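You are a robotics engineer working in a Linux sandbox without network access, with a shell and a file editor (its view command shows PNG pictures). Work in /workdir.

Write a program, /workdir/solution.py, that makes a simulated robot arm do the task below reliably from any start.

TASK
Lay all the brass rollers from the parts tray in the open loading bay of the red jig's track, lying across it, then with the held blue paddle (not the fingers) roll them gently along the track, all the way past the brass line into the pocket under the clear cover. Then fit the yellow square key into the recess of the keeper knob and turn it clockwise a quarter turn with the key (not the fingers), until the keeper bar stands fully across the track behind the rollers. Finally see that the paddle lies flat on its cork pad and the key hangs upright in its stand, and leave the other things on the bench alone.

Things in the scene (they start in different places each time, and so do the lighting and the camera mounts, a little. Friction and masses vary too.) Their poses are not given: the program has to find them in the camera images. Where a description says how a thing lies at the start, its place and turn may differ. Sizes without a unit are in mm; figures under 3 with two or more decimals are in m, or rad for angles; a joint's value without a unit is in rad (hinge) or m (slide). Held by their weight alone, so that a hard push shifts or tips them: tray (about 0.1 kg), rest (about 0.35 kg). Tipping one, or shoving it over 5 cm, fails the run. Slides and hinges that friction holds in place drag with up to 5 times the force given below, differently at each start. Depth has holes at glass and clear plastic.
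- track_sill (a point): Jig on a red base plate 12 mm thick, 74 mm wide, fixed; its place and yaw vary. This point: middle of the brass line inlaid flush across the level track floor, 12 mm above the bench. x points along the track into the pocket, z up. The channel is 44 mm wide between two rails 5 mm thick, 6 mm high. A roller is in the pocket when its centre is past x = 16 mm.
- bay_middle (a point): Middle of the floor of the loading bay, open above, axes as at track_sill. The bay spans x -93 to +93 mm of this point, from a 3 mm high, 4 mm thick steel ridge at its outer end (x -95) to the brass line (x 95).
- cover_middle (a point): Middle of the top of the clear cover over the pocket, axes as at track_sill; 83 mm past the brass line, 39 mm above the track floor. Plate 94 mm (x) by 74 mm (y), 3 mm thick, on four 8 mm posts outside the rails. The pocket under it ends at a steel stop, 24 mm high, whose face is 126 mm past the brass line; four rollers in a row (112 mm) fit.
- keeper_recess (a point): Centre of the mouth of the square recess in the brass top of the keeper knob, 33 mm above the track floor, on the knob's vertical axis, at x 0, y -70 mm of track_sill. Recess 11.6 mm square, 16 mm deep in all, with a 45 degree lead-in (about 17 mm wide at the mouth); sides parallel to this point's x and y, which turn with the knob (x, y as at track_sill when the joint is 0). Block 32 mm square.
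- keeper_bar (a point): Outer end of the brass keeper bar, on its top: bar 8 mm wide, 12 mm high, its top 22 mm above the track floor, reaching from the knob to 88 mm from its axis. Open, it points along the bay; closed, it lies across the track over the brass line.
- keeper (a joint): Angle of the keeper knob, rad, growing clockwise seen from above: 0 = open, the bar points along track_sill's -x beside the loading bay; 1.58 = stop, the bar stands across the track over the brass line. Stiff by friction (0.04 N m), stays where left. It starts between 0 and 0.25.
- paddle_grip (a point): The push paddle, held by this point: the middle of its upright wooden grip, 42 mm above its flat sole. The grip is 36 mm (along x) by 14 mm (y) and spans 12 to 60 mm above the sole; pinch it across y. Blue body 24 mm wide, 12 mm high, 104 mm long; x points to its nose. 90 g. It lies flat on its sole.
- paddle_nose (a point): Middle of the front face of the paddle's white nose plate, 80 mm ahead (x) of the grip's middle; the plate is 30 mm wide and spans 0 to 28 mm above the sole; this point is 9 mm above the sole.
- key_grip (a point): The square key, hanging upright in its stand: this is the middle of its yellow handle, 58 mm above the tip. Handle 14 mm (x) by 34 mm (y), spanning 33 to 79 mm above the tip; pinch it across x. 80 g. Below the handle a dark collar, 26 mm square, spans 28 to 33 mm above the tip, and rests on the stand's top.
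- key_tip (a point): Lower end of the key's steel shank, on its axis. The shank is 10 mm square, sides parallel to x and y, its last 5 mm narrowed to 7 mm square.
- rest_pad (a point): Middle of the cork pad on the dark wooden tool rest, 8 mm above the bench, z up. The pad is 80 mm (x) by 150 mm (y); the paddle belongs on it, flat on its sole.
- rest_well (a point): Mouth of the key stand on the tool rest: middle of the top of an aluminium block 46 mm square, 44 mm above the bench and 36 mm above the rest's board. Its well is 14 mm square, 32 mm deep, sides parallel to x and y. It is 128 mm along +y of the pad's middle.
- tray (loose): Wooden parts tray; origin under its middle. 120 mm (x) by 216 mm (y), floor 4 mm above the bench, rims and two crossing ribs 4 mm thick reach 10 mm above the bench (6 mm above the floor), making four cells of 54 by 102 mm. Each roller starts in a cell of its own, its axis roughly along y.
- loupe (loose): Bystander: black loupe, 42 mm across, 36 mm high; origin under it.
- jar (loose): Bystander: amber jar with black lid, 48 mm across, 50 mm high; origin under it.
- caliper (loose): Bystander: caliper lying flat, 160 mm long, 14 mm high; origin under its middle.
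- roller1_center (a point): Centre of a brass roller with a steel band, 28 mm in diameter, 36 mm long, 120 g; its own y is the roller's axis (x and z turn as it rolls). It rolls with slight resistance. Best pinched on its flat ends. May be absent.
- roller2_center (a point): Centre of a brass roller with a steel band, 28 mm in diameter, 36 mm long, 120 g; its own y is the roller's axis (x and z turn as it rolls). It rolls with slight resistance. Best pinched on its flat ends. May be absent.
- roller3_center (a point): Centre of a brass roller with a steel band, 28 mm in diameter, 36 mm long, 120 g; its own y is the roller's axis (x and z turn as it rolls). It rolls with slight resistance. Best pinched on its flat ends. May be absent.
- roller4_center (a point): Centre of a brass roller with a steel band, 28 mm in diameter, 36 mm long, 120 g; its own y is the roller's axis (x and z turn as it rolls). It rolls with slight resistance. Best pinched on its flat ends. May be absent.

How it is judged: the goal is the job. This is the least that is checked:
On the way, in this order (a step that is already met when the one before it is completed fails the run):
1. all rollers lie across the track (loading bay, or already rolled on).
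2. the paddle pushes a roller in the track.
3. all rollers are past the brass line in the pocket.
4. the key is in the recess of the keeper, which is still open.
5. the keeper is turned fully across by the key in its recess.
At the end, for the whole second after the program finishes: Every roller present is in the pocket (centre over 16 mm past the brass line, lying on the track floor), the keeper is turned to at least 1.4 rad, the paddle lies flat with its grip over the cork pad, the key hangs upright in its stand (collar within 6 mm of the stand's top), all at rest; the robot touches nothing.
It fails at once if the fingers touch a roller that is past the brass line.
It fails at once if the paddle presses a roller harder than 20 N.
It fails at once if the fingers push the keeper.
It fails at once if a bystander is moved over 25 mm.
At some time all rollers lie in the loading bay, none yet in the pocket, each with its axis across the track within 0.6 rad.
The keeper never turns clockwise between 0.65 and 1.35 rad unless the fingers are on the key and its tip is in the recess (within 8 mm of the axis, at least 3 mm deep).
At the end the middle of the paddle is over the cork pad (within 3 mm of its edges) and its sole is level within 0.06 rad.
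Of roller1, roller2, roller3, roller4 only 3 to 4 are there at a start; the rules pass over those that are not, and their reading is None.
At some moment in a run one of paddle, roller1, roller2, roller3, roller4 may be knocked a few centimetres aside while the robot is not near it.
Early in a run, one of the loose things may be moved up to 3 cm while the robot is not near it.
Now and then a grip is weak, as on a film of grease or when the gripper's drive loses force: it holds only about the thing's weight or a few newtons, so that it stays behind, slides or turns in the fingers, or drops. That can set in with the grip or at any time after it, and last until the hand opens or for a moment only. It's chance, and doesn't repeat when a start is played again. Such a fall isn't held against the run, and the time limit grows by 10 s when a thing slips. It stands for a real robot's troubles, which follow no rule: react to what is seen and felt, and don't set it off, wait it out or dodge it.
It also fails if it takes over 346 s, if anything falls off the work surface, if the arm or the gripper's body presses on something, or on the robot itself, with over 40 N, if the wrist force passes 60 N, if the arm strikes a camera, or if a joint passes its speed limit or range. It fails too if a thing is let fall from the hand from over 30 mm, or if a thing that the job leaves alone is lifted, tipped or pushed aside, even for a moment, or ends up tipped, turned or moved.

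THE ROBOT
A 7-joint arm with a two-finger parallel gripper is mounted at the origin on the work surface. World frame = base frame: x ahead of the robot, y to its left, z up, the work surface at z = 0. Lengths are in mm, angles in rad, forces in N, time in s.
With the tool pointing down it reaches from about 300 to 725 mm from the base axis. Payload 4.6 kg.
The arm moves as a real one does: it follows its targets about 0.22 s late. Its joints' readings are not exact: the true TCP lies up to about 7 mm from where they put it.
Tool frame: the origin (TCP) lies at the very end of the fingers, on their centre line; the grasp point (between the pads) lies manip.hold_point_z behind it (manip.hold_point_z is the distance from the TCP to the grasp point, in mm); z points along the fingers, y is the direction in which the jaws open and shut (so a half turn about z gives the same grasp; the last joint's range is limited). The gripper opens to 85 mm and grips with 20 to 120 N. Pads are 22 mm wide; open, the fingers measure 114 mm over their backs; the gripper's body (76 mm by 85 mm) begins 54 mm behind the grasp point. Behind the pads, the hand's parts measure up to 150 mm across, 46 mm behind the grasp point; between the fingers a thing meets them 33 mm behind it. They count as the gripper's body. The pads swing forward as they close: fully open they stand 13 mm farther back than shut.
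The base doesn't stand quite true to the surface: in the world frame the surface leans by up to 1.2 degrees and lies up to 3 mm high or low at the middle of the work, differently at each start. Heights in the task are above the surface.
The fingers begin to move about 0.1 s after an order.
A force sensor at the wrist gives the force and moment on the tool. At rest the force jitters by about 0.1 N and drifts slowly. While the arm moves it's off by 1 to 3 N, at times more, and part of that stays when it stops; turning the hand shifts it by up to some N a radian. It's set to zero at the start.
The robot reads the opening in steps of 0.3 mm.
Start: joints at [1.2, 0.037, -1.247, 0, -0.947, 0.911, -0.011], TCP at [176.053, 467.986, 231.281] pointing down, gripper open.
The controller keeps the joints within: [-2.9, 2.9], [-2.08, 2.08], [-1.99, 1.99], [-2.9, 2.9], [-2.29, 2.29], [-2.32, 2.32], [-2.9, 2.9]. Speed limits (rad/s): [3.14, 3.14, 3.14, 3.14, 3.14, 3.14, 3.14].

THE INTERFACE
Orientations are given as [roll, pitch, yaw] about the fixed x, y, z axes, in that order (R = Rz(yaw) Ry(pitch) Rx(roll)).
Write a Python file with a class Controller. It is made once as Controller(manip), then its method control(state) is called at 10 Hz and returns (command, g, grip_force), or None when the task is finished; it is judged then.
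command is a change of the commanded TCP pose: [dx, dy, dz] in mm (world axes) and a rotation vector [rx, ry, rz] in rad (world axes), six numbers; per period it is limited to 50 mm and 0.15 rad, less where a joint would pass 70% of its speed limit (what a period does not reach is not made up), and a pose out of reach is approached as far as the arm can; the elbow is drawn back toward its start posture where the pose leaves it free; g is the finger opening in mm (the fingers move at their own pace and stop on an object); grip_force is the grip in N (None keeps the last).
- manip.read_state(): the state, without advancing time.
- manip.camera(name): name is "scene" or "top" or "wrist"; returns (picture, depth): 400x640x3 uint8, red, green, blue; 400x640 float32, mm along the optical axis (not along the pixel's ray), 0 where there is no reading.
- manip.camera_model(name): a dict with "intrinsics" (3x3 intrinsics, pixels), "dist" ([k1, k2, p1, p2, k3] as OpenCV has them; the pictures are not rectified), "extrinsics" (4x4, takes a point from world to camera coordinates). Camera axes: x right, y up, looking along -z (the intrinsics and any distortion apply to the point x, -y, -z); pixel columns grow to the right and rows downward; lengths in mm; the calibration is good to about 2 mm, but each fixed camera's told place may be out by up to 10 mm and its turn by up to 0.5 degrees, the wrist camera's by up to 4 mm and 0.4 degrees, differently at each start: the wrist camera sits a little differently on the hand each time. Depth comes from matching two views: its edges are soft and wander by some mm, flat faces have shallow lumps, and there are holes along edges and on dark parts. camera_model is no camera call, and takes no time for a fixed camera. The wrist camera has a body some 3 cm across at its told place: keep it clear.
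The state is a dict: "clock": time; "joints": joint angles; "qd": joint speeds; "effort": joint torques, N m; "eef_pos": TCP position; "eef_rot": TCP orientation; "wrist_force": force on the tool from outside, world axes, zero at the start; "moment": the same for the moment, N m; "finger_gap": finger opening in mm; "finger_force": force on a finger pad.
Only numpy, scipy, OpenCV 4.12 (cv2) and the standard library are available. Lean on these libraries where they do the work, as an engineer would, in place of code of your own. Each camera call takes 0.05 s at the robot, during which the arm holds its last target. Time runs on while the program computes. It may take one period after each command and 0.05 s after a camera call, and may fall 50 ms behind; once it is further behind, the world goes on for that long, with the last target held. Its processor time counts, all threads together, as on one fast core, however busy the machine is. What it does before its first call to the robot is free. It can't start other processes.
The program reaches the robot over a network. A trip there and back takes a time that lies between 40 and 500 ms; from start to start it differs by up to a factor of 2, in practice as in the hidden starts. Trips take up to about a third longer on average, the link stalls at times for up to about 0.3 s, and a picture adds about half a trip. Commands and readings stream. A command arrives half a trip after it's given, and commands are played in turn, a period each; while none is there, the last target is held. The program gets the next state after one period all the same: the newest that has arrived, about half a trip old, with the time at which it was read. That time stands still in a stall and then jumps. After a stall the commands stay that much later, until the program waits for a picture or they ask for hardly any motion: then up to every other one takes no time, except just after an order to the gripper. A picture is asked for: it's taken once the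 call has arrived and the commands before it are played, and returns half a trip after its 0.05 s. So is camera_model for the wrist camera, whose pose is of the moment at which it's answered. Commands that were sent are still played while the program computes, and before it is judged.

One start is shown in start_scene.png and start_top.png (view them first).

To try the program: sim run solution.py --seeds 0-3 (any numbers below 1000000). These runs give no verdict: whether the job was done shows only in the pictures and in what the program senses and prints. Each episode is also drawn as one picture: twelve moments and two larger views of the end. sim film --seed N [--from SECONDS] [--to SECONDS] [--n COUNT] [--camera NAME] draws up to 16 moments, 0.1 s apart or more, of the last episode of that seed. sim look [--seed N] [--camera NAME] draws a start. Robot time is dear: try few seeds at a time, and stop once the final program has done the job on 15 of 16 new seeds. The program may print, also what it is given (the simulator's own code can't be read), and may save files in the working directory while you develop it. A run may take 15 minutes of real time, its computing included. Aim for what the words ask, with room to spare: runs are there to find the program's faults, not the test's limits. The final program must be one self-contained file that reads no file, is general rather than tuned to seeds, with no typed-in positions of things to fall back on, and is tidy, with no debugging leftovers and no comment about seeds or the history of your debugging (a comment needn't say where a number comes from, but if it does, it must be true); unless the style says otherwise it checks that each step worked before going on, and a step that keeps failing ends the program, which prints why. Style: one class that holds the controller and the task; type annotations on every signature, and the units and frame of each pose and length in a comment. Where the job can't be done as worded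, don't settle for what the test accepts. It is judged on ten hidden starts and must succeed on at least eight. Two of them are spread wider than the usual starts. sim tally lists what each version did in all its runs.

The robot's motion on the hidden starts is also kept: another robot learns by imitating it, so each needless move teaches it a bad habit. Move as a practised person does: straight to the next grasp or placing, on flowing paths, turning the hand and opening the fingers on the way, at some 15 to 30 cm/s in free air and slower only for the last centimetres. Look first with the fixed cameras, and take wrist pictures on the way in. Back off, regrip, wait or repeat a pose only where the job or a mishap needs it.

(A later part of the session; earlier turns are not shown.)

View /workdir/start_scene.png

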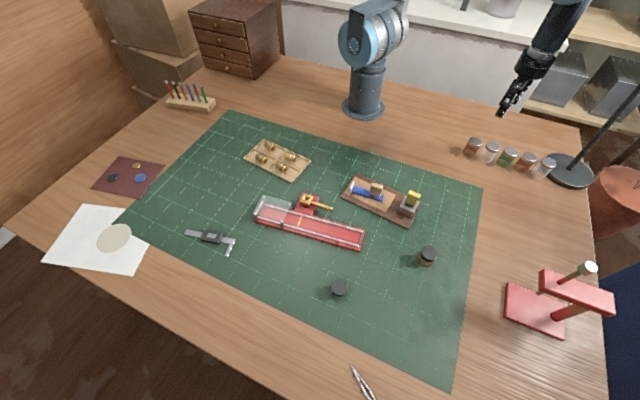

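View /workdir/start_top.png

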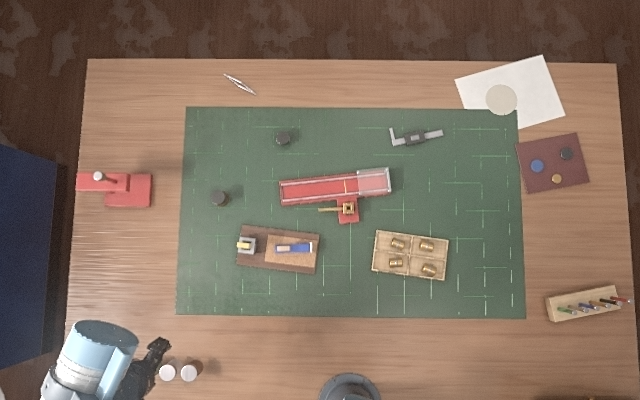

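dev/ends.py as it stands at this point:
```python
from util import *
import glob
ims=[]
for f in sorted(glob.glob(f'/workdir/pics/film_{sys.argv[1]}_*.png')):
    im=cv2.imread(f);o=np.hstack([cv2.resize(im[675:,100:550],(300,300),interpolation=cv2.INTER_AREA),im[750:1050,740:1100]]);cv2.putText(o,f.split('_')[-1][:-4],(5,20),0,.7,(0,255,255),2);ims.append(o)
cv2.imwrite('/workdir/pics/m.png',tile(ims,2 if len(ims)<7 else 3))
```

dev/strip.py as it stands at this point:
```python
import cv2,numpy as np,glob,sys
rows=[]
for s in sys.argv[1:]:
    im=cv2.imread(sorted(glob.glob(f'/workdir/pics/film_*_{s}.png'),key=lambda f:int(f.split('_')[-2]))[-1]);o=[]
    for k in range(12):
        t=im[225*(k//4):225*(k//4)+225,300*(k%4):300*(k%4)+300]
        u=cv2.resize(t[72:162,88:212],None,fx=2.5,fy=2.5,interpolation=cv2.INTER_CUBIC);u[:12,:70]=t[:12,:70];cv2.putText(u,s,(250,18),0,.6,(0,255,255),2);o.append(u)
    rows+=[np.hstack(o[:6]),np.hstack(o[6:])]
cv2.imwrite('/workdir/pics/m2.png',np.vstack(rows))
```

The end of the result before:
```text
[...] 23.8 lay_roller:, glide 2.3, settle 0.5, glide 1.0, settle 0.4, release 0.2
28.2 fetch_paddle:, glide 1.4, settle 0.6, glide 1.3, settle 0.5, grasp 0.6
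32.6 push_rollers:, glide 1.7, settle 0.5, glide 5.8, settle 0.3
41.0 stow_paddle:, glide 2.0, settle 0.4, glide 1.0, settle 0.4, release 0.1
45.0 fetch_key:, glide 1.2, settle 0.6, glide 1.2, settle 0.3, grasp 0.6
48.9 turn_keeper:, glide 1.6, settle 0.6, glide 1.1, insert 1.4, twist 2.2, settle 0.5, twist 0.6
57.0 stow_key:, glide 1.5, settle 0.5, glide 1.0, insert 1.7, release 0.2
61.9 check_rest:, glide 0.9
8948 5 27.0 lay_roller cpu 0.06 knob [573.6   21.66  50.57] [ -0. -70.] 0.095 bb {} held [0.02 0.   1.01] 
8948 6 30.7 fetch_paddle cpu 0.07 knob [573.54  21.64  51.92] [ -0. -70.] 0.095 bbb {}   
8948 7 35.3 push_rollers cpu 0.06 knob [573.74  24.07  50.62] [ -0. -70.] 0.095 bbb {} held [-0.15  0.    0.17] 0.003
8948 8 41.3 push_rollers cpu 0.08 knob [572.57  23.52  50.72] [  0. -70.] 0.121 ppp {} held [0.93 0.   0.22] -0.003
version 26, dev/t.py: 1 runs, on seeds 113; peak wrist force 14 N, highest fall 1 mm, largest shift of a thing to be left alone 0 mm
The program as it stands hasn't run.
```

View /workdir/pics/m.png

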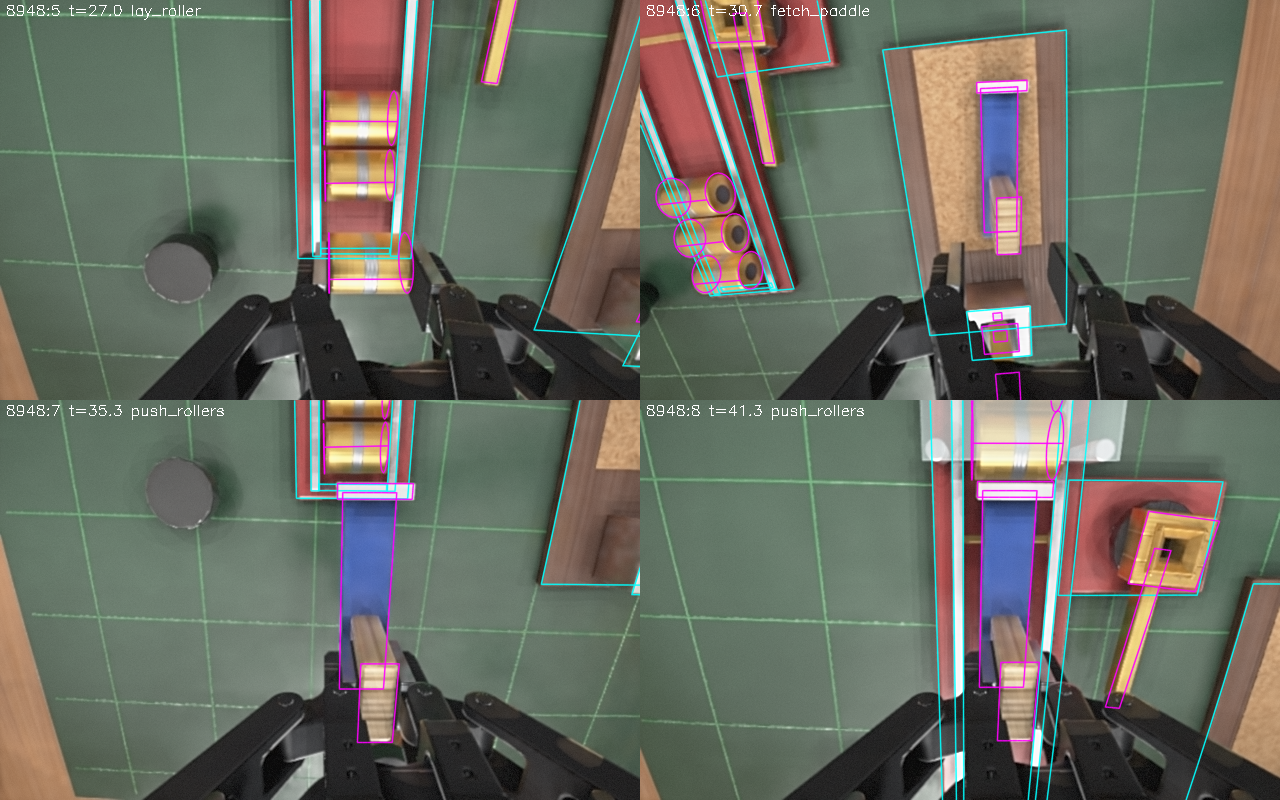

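```bash
cd /workdir && md5sum solution.py; sim run solution.py --seeds 124-127 | grep -v drawn; sim tally | tail -1; n=$(ls -t pics | grep film | head -1 | cut -d_ -f2); python3 dev/ends.py $n; python3 dev/strip.py 124 125 126 127
```

View /workdir/pics/m.png

View /workdir/pics/m2.png

```text
7572adf26fdaa23e14c96a8359b09b62  solution.py
seed 124: ran (65.18 s, 0.5 s of it while the program computed)
  peaks (forces smoothed over 0.04 s; joint_speed as a share of its limit): {'wrist_N': 13.82, 'joint_speed': 0.45}
  printed:
    5.8 s, lay roller: the roller slipped out of the fingers
    Done: rollers in the pocket, keeper shut, paddle and key put away
seed 125: ran (63.98 s, 0.62 s of it while the program computed)
  peaks (forces smoothed over 0.04 s; joint_speed as a share of its limit): {'wrist_N': 13.42, 'joint_speed': 0.57}
  printed:
    Done: rollers in the pocket, keeper shut, paddle and key put away
seed 126: ran (78.82 s, 0.47 s of it while the program computed)
  peaks (forces smoothed over 0.04 s; joint_speed as a share of its limit): {'wrist_N': 13.77, 'joint_speed': 0.7}
  printed:
    13.5 s, lay roller: the roller slipped out of the fingers
    17.1 s, lay roller: the roller slipped out of the fingers
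    Done: rollers in the pocket, keeper shut, paddle and key put away
seed 127: ran (96.87 s, 0.54 s of it while the program computed)
  peaks (forces smoothed over 0.04 s; joint_speed as a share of its limit): {'wrist_N': 13.83, 'joint_speed': 0.5}
  printed:
    46.6 s, turn keeper: a roller is missing from the pocket
    Done: rollers in the pocket, keeper shut, paddle and key put away
4 run
version 27, solution.py as it stands: 4 runs, on seeds 124-127; peak wrist force 14 N, highest fall 5 mm, largest shift of a thing to be left alone 0 mm
```

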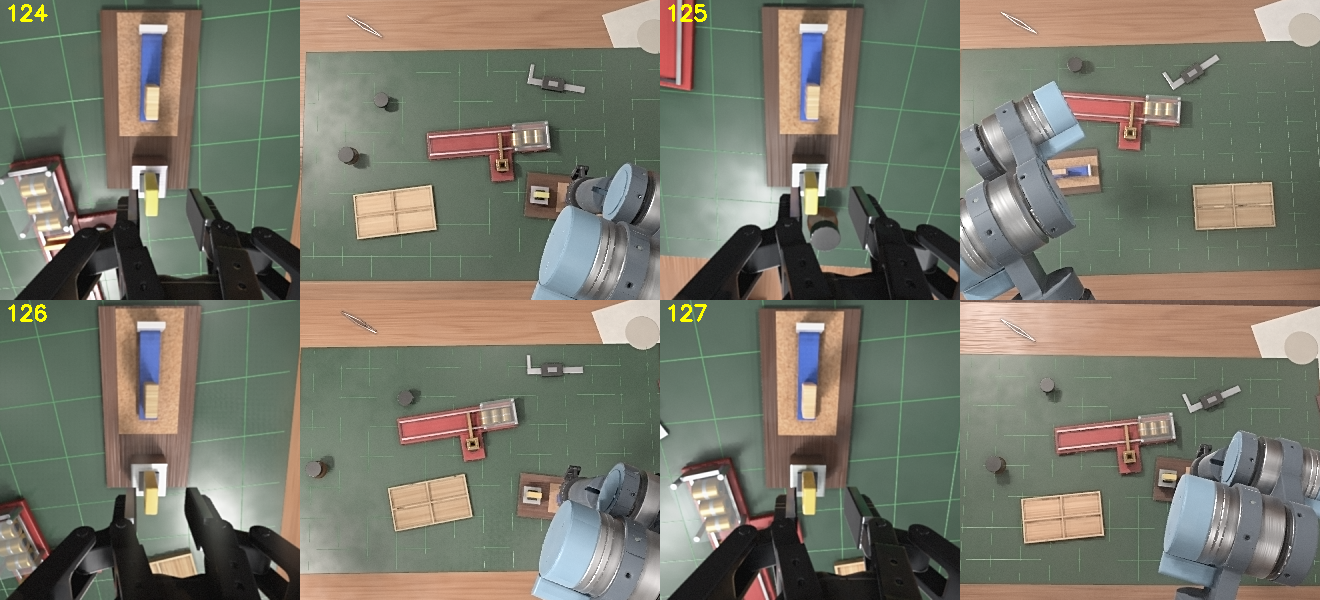

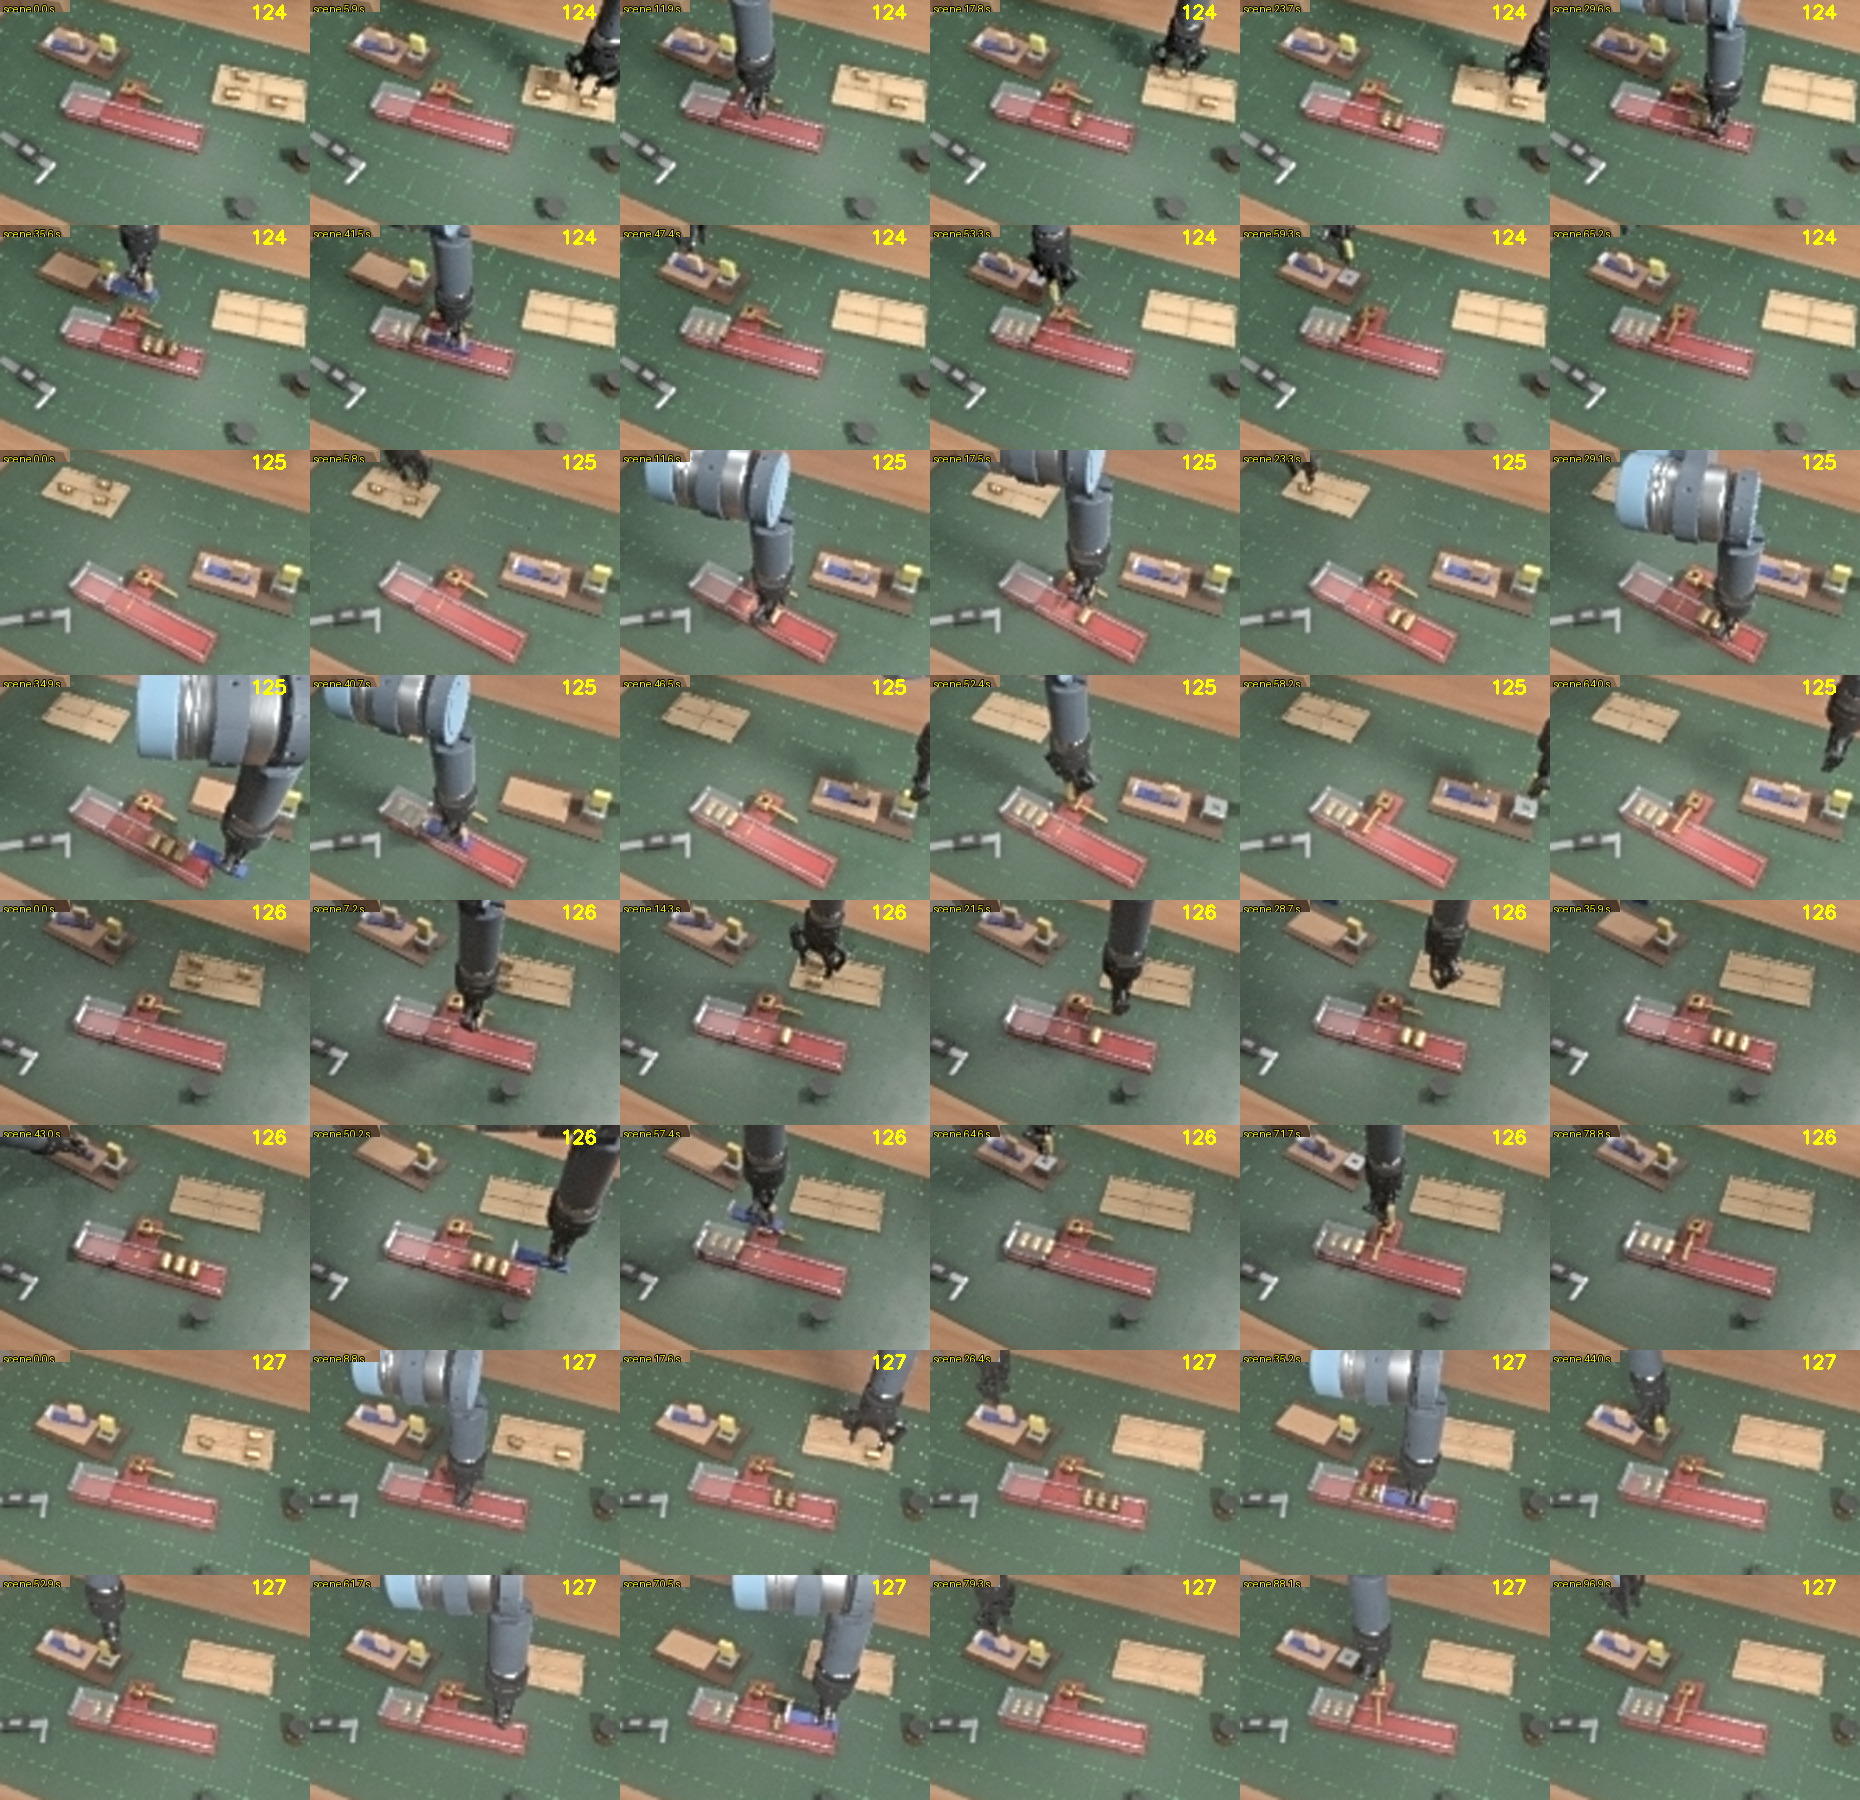

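```bash
cd /workdir && sim run solution.py --seeds 128-131 | grep -v drawn; sim tally | tail -1; n=$(ls -t pics | grep film | head -1 | cut -d_ -f2); python3 dev/ends.py $n; python3 dev/strip.py 128 129 130 131
```

View /workdir/pics/m.png

View /workdir/pics/m2.png

```text
seed 128: ran (71.28 s, 0.36 s of it while the program computed)
  peaks (forces smoothed over 0.04 s; joint_speed as a share of its limit): {'wrist_N': 13.02, 'joint_speed': 0.42}
  printed:
    Done: rollers in the pocket, keeper shut, paddle and key put away
seed 129: ran (68.55 s, 0.42 s of it while the program computed)
  peaks (forces smoothed over 0.04 s; joint_speed as a share of its limit): {'wrist_N': 13.49, 'joint_speed': 0.58}
  printed:
    Done: rollers in the pocket, keeper shut, paddle and key put away
seed 130: ran (80.92 s, 0.33 s of it while the program computed)
  peaks (forces smoothed over 0.04 s; joint_speed as a share of its limit): {'wrist_N': 13.76, 'joint_speed': 0.43}
  printed:
    Done: rollers in the pocket, keeper shut, paddle and key put away
seed 131: ran (74.55 s, 0.17 s of it while the program computed)
  peaks (forces smoothed over 0.04 s; joint_speed as a share of its limit): {'wrist_N': 12.95, 'joint_speed': 0.4}
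  printed:
    31.1 s, lay roller: the roller slipped out of the fingers
    Done: rollers in the pocket, keeper shut, paddle and key put away
4 run
version 27, solution.py as it stands: 8 runs, on seeds 124-131; peak wrist force 14 N, highest fall 5 mm, largest shift of a thing to be left alone 0 mm
```

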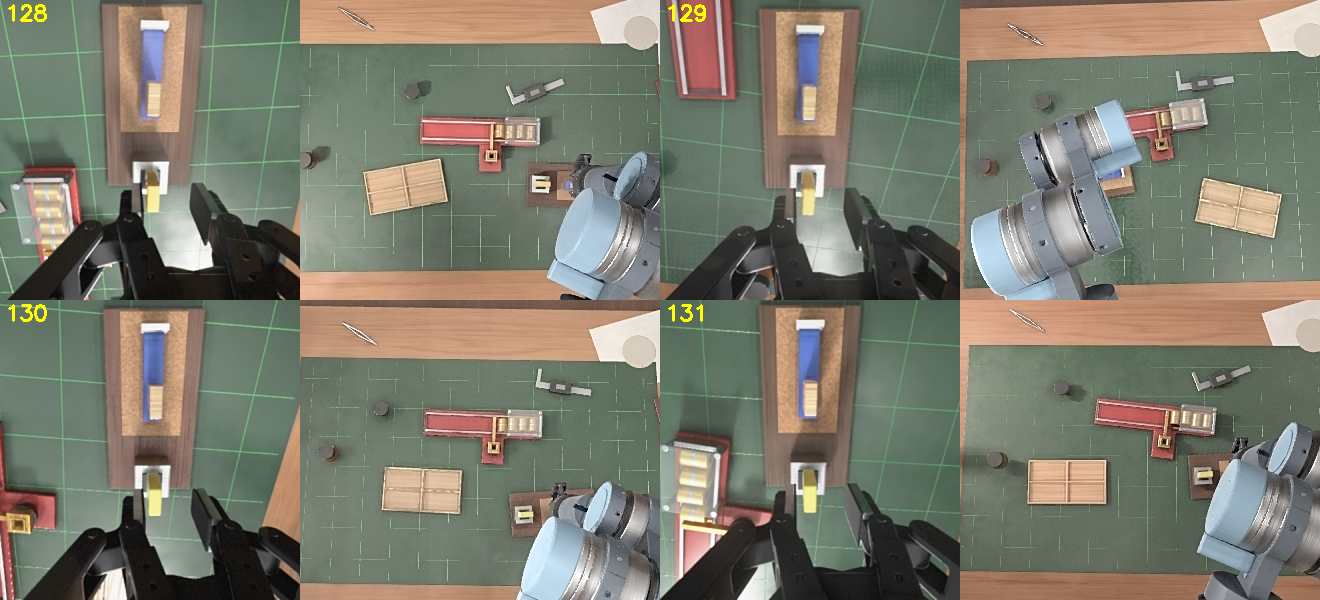

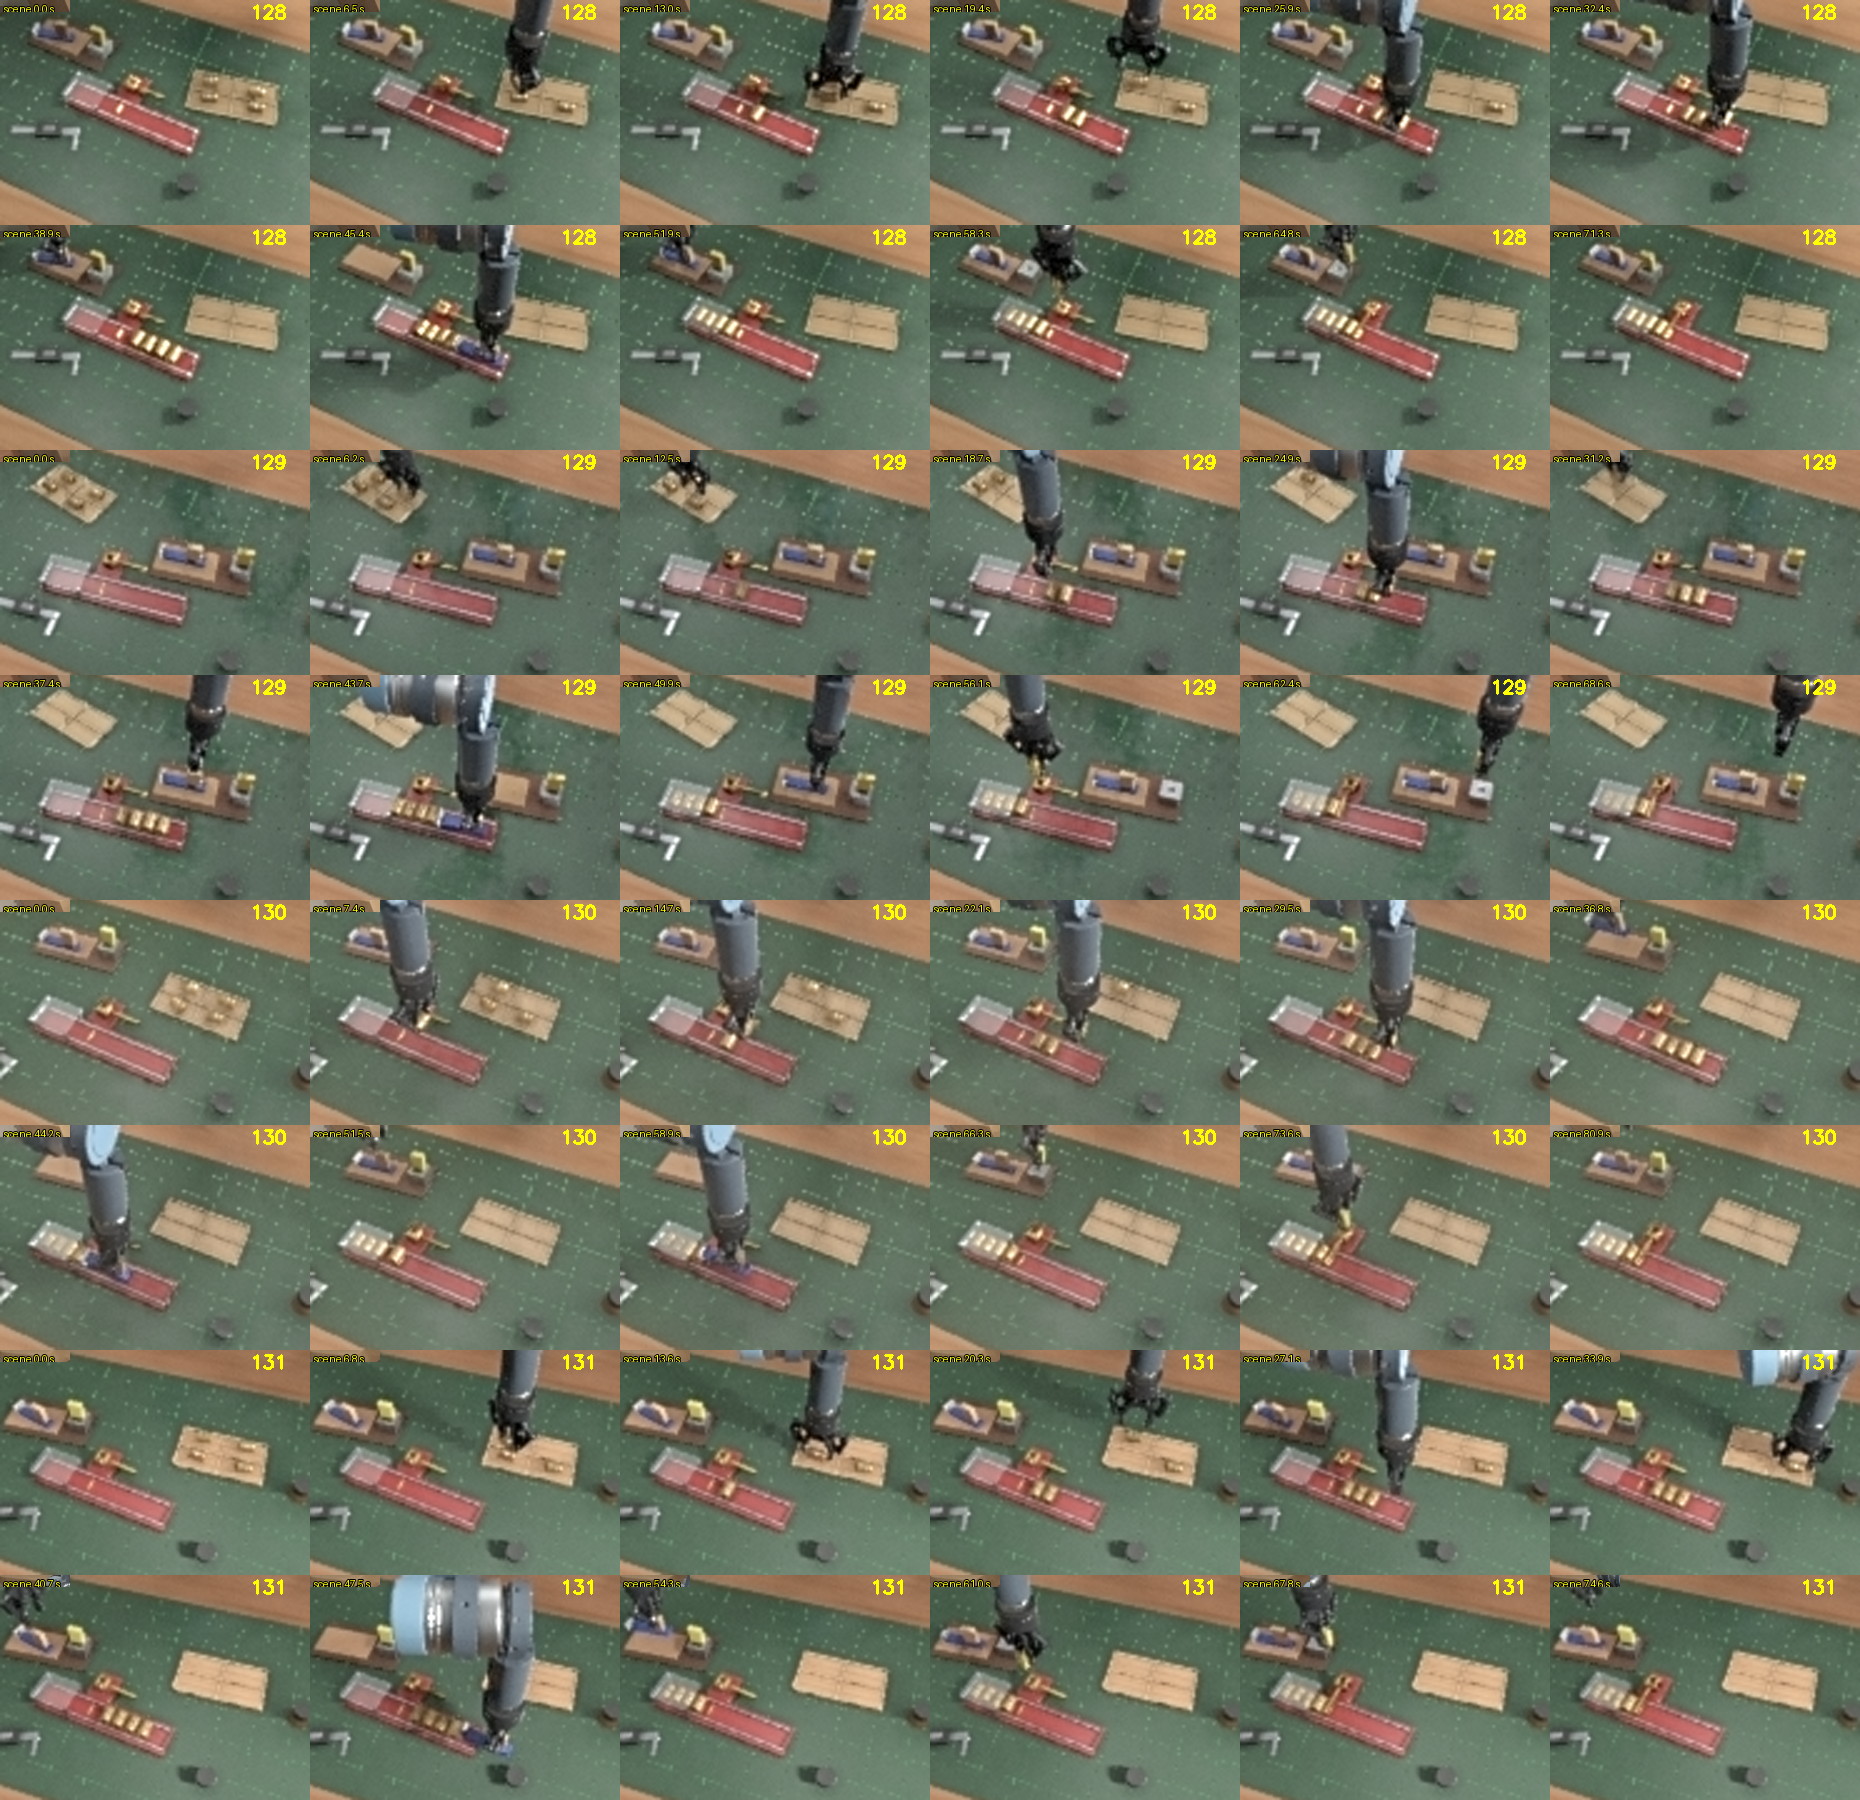

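```bash
cd /workdir && sim run solution.py --seeds 132-135 | grep -v drawn; sim tally | tail -1; n=$(ls -t pics | grep film | head -1 | cut -d_ -f2); python3 dev/ends.py $n; python3 dev/strip.py 132 133 134 135
```

View /workdir/pics/m.png

View /workdir/pics/m2.png

```text
seed 132: ran (69.66 s, 0.9 s of it while the program computed)
  peaks (forces smoothed over 0.04 s; joint_speed as a share of its limit): {'wrist_N': 14.2, 'joint_speed': 0.42}
  printed:
    28.0 s, lay roller: the roller slipped out of the fingers
    Done: rollers in the pocket, keeper shut, paddle and key put away
seed 133: ran (71.75 s, 1.08 s of it while the program computed)
  peaks (forces smoothed over 0.04 s; joint_speed as a share of its limit): {'wrist_N': 15.09, 'joint_speed': 0.59}
  printed:
    Done: rollers in the pocket, keeper shut, paddle and key put away
seed 134: ran (67.61 s, 0.81 s of it while the program computed)
  peaks (forces smoothed over 0.04 s; joint_speed as a share of its limit): {'wrist_N': 12.1, 'joint_speed': 0.4}
  printed:
    6.0 s, lay roller: the roller slipped out of the fingers
    Done: rollers in the pocket, keeper shut, paddle and key put away
seed 135: ran (72.43 s, 0.77 s of it while the program computed)
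  peaks (forces smoothed over 0.04 s; joint_speed as a share of its limit): {'wrist_N': 13.35, 'joint_speed': 0.44}
  printed:
    Done: rollers in the pocket, keeper shut, paddle and key put away
4 run
version 27, solution.py as it stands: 12 runs, on seeds 124-135; peak wrist force 15 N, highest fall 5 mm, largest shift of a thing to be left alone 16 mm
```

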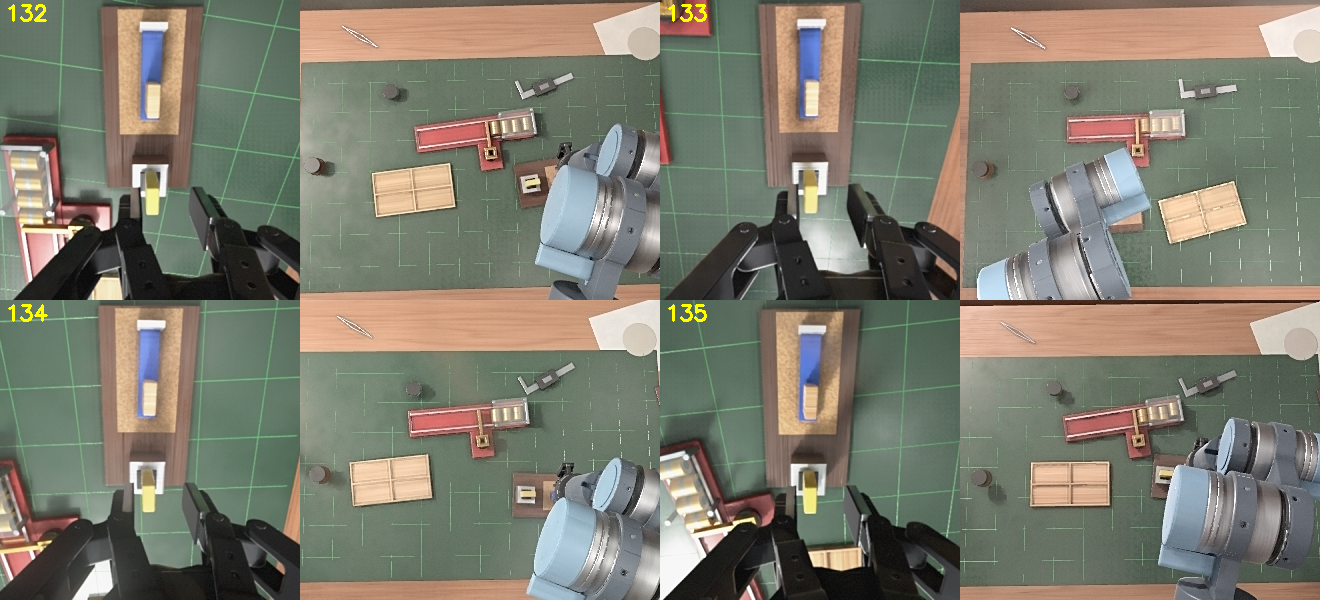

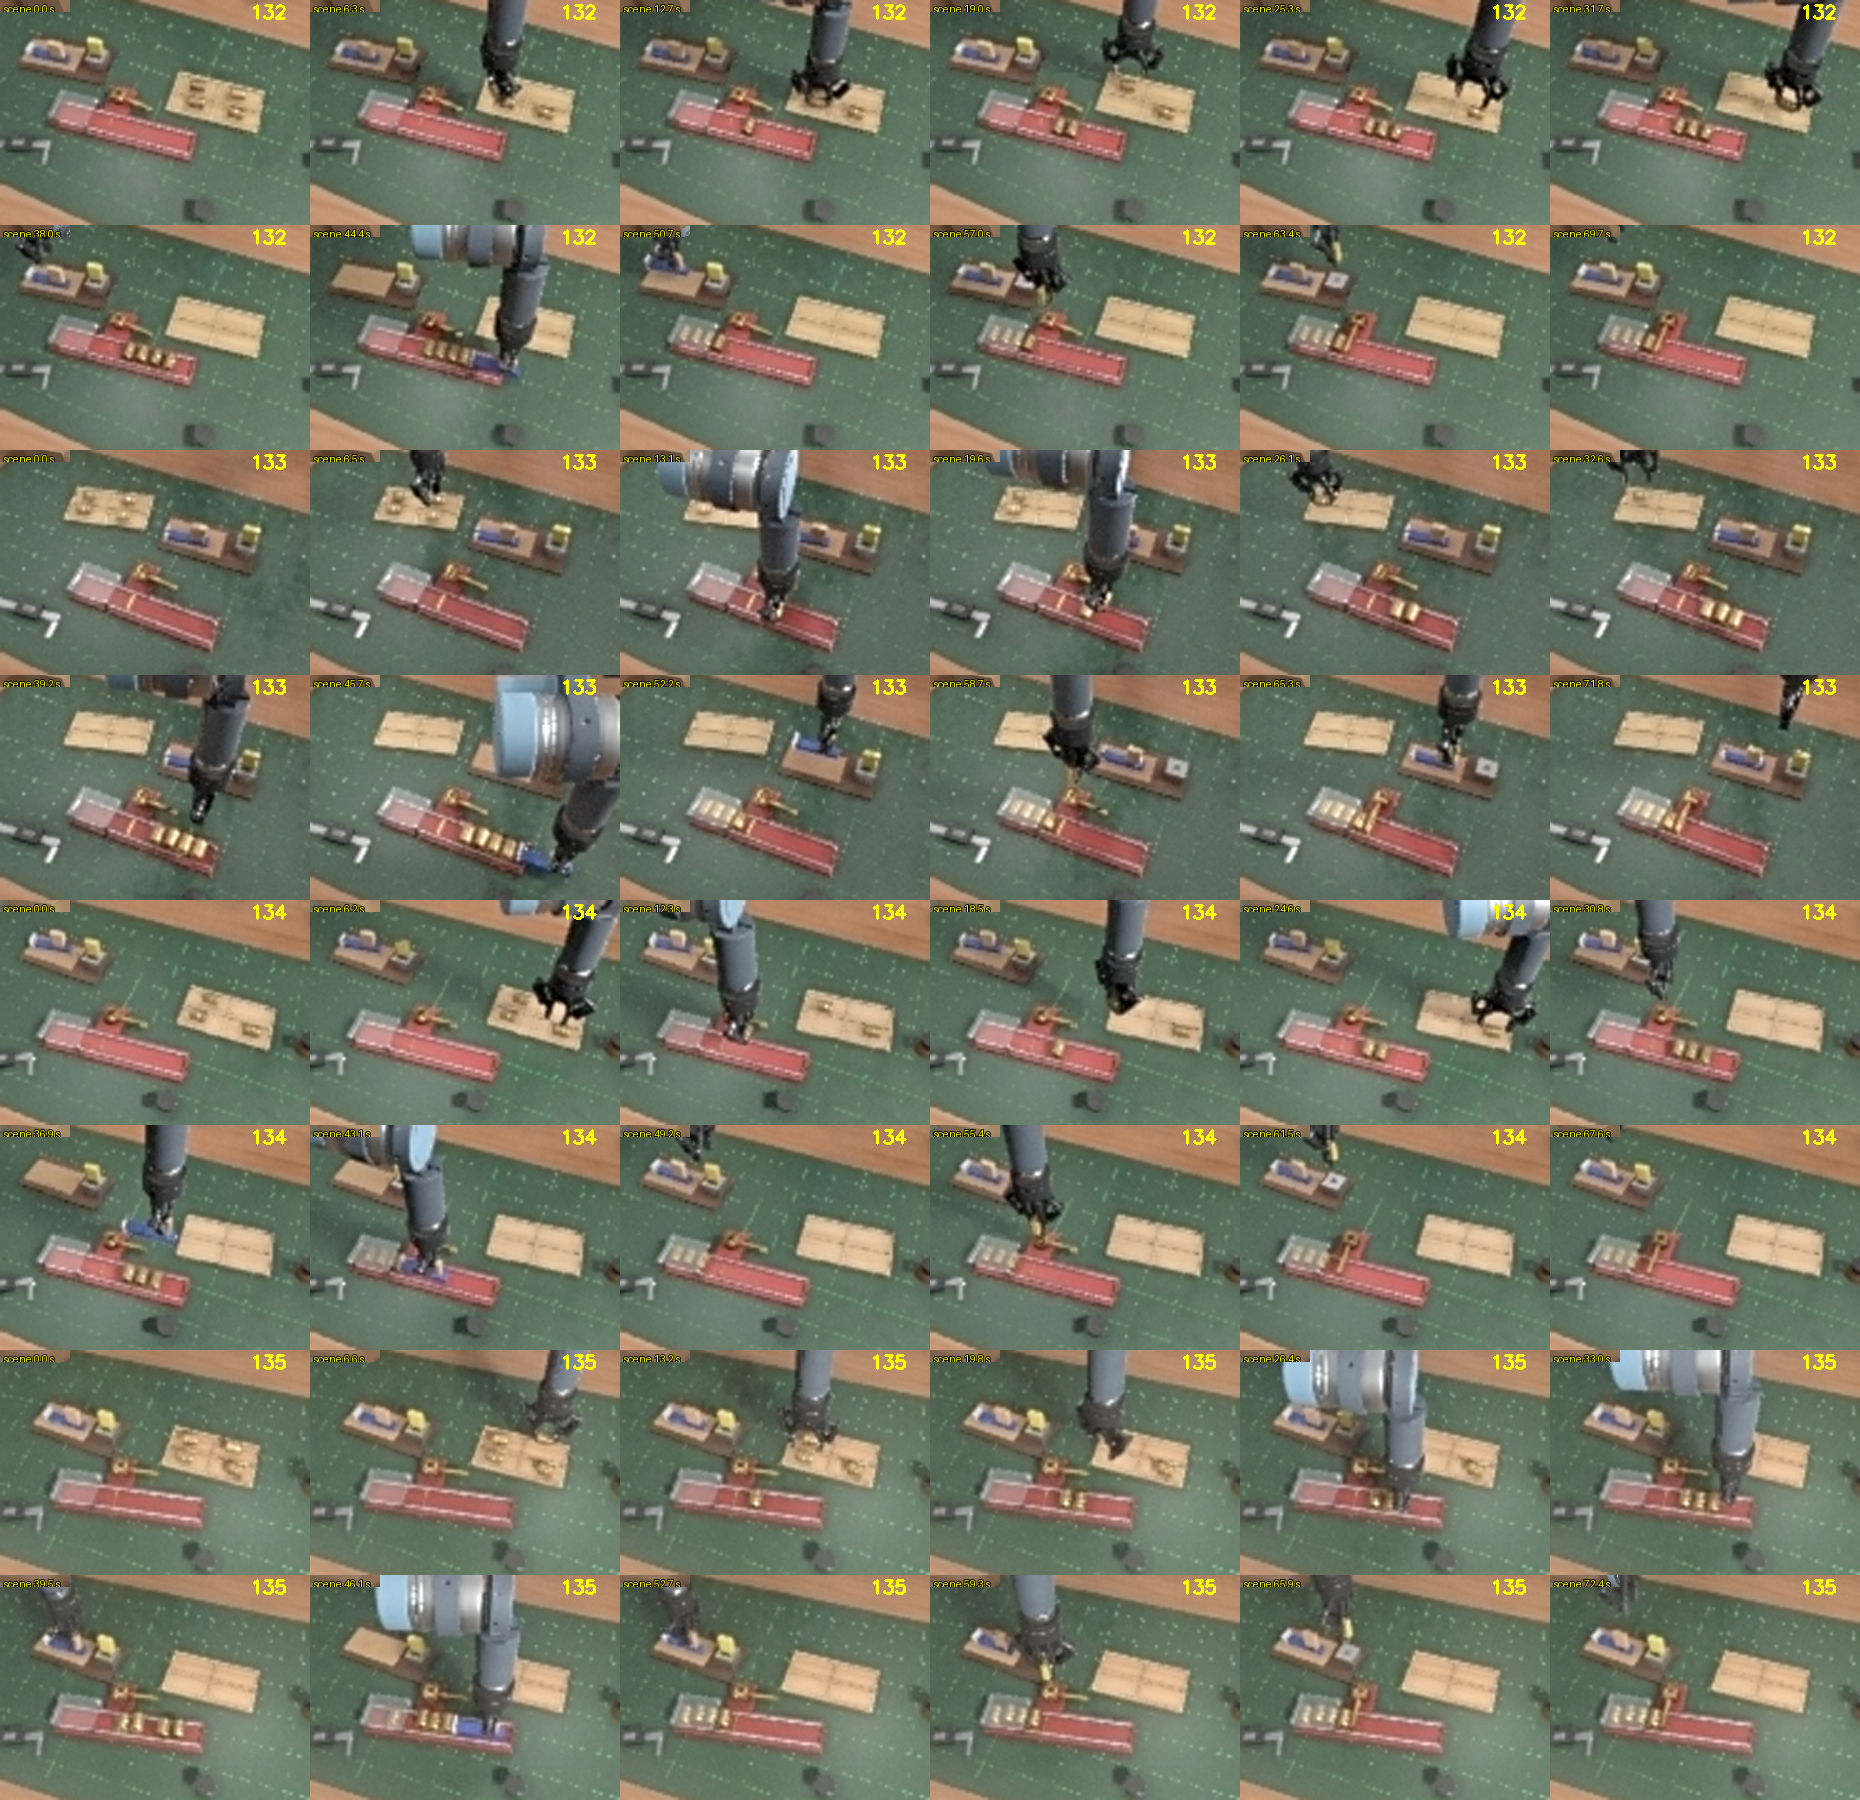

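```bash
cd /workdir && python3 - <<'EOF'
import cv2,numpy as np,glob
o=[]
for s in (132,133,134,135):
    im=cv2.imread(glob.glob(f'pics/film_*_{s}.png')[0])
    a=im[0:225,0:300];b=im[450:675,900:1200]
    g=lambda x:cv2.resize(cv2.cvtColor(x[55:195,60:250],cv2.COLOR_BGR2GRAY),None,fx=4.5,fy=4.5,interpolation=cv2.INTER_CUBIC)
    o.append(np.dstack([g(a),g(a),g(b)]))
cv2.imwrite('pics/m.png',np.vstack([np.hstack(o[:2]),np.hstack(o[2:])]))
EOF
```

View /workdir/pics/m.png

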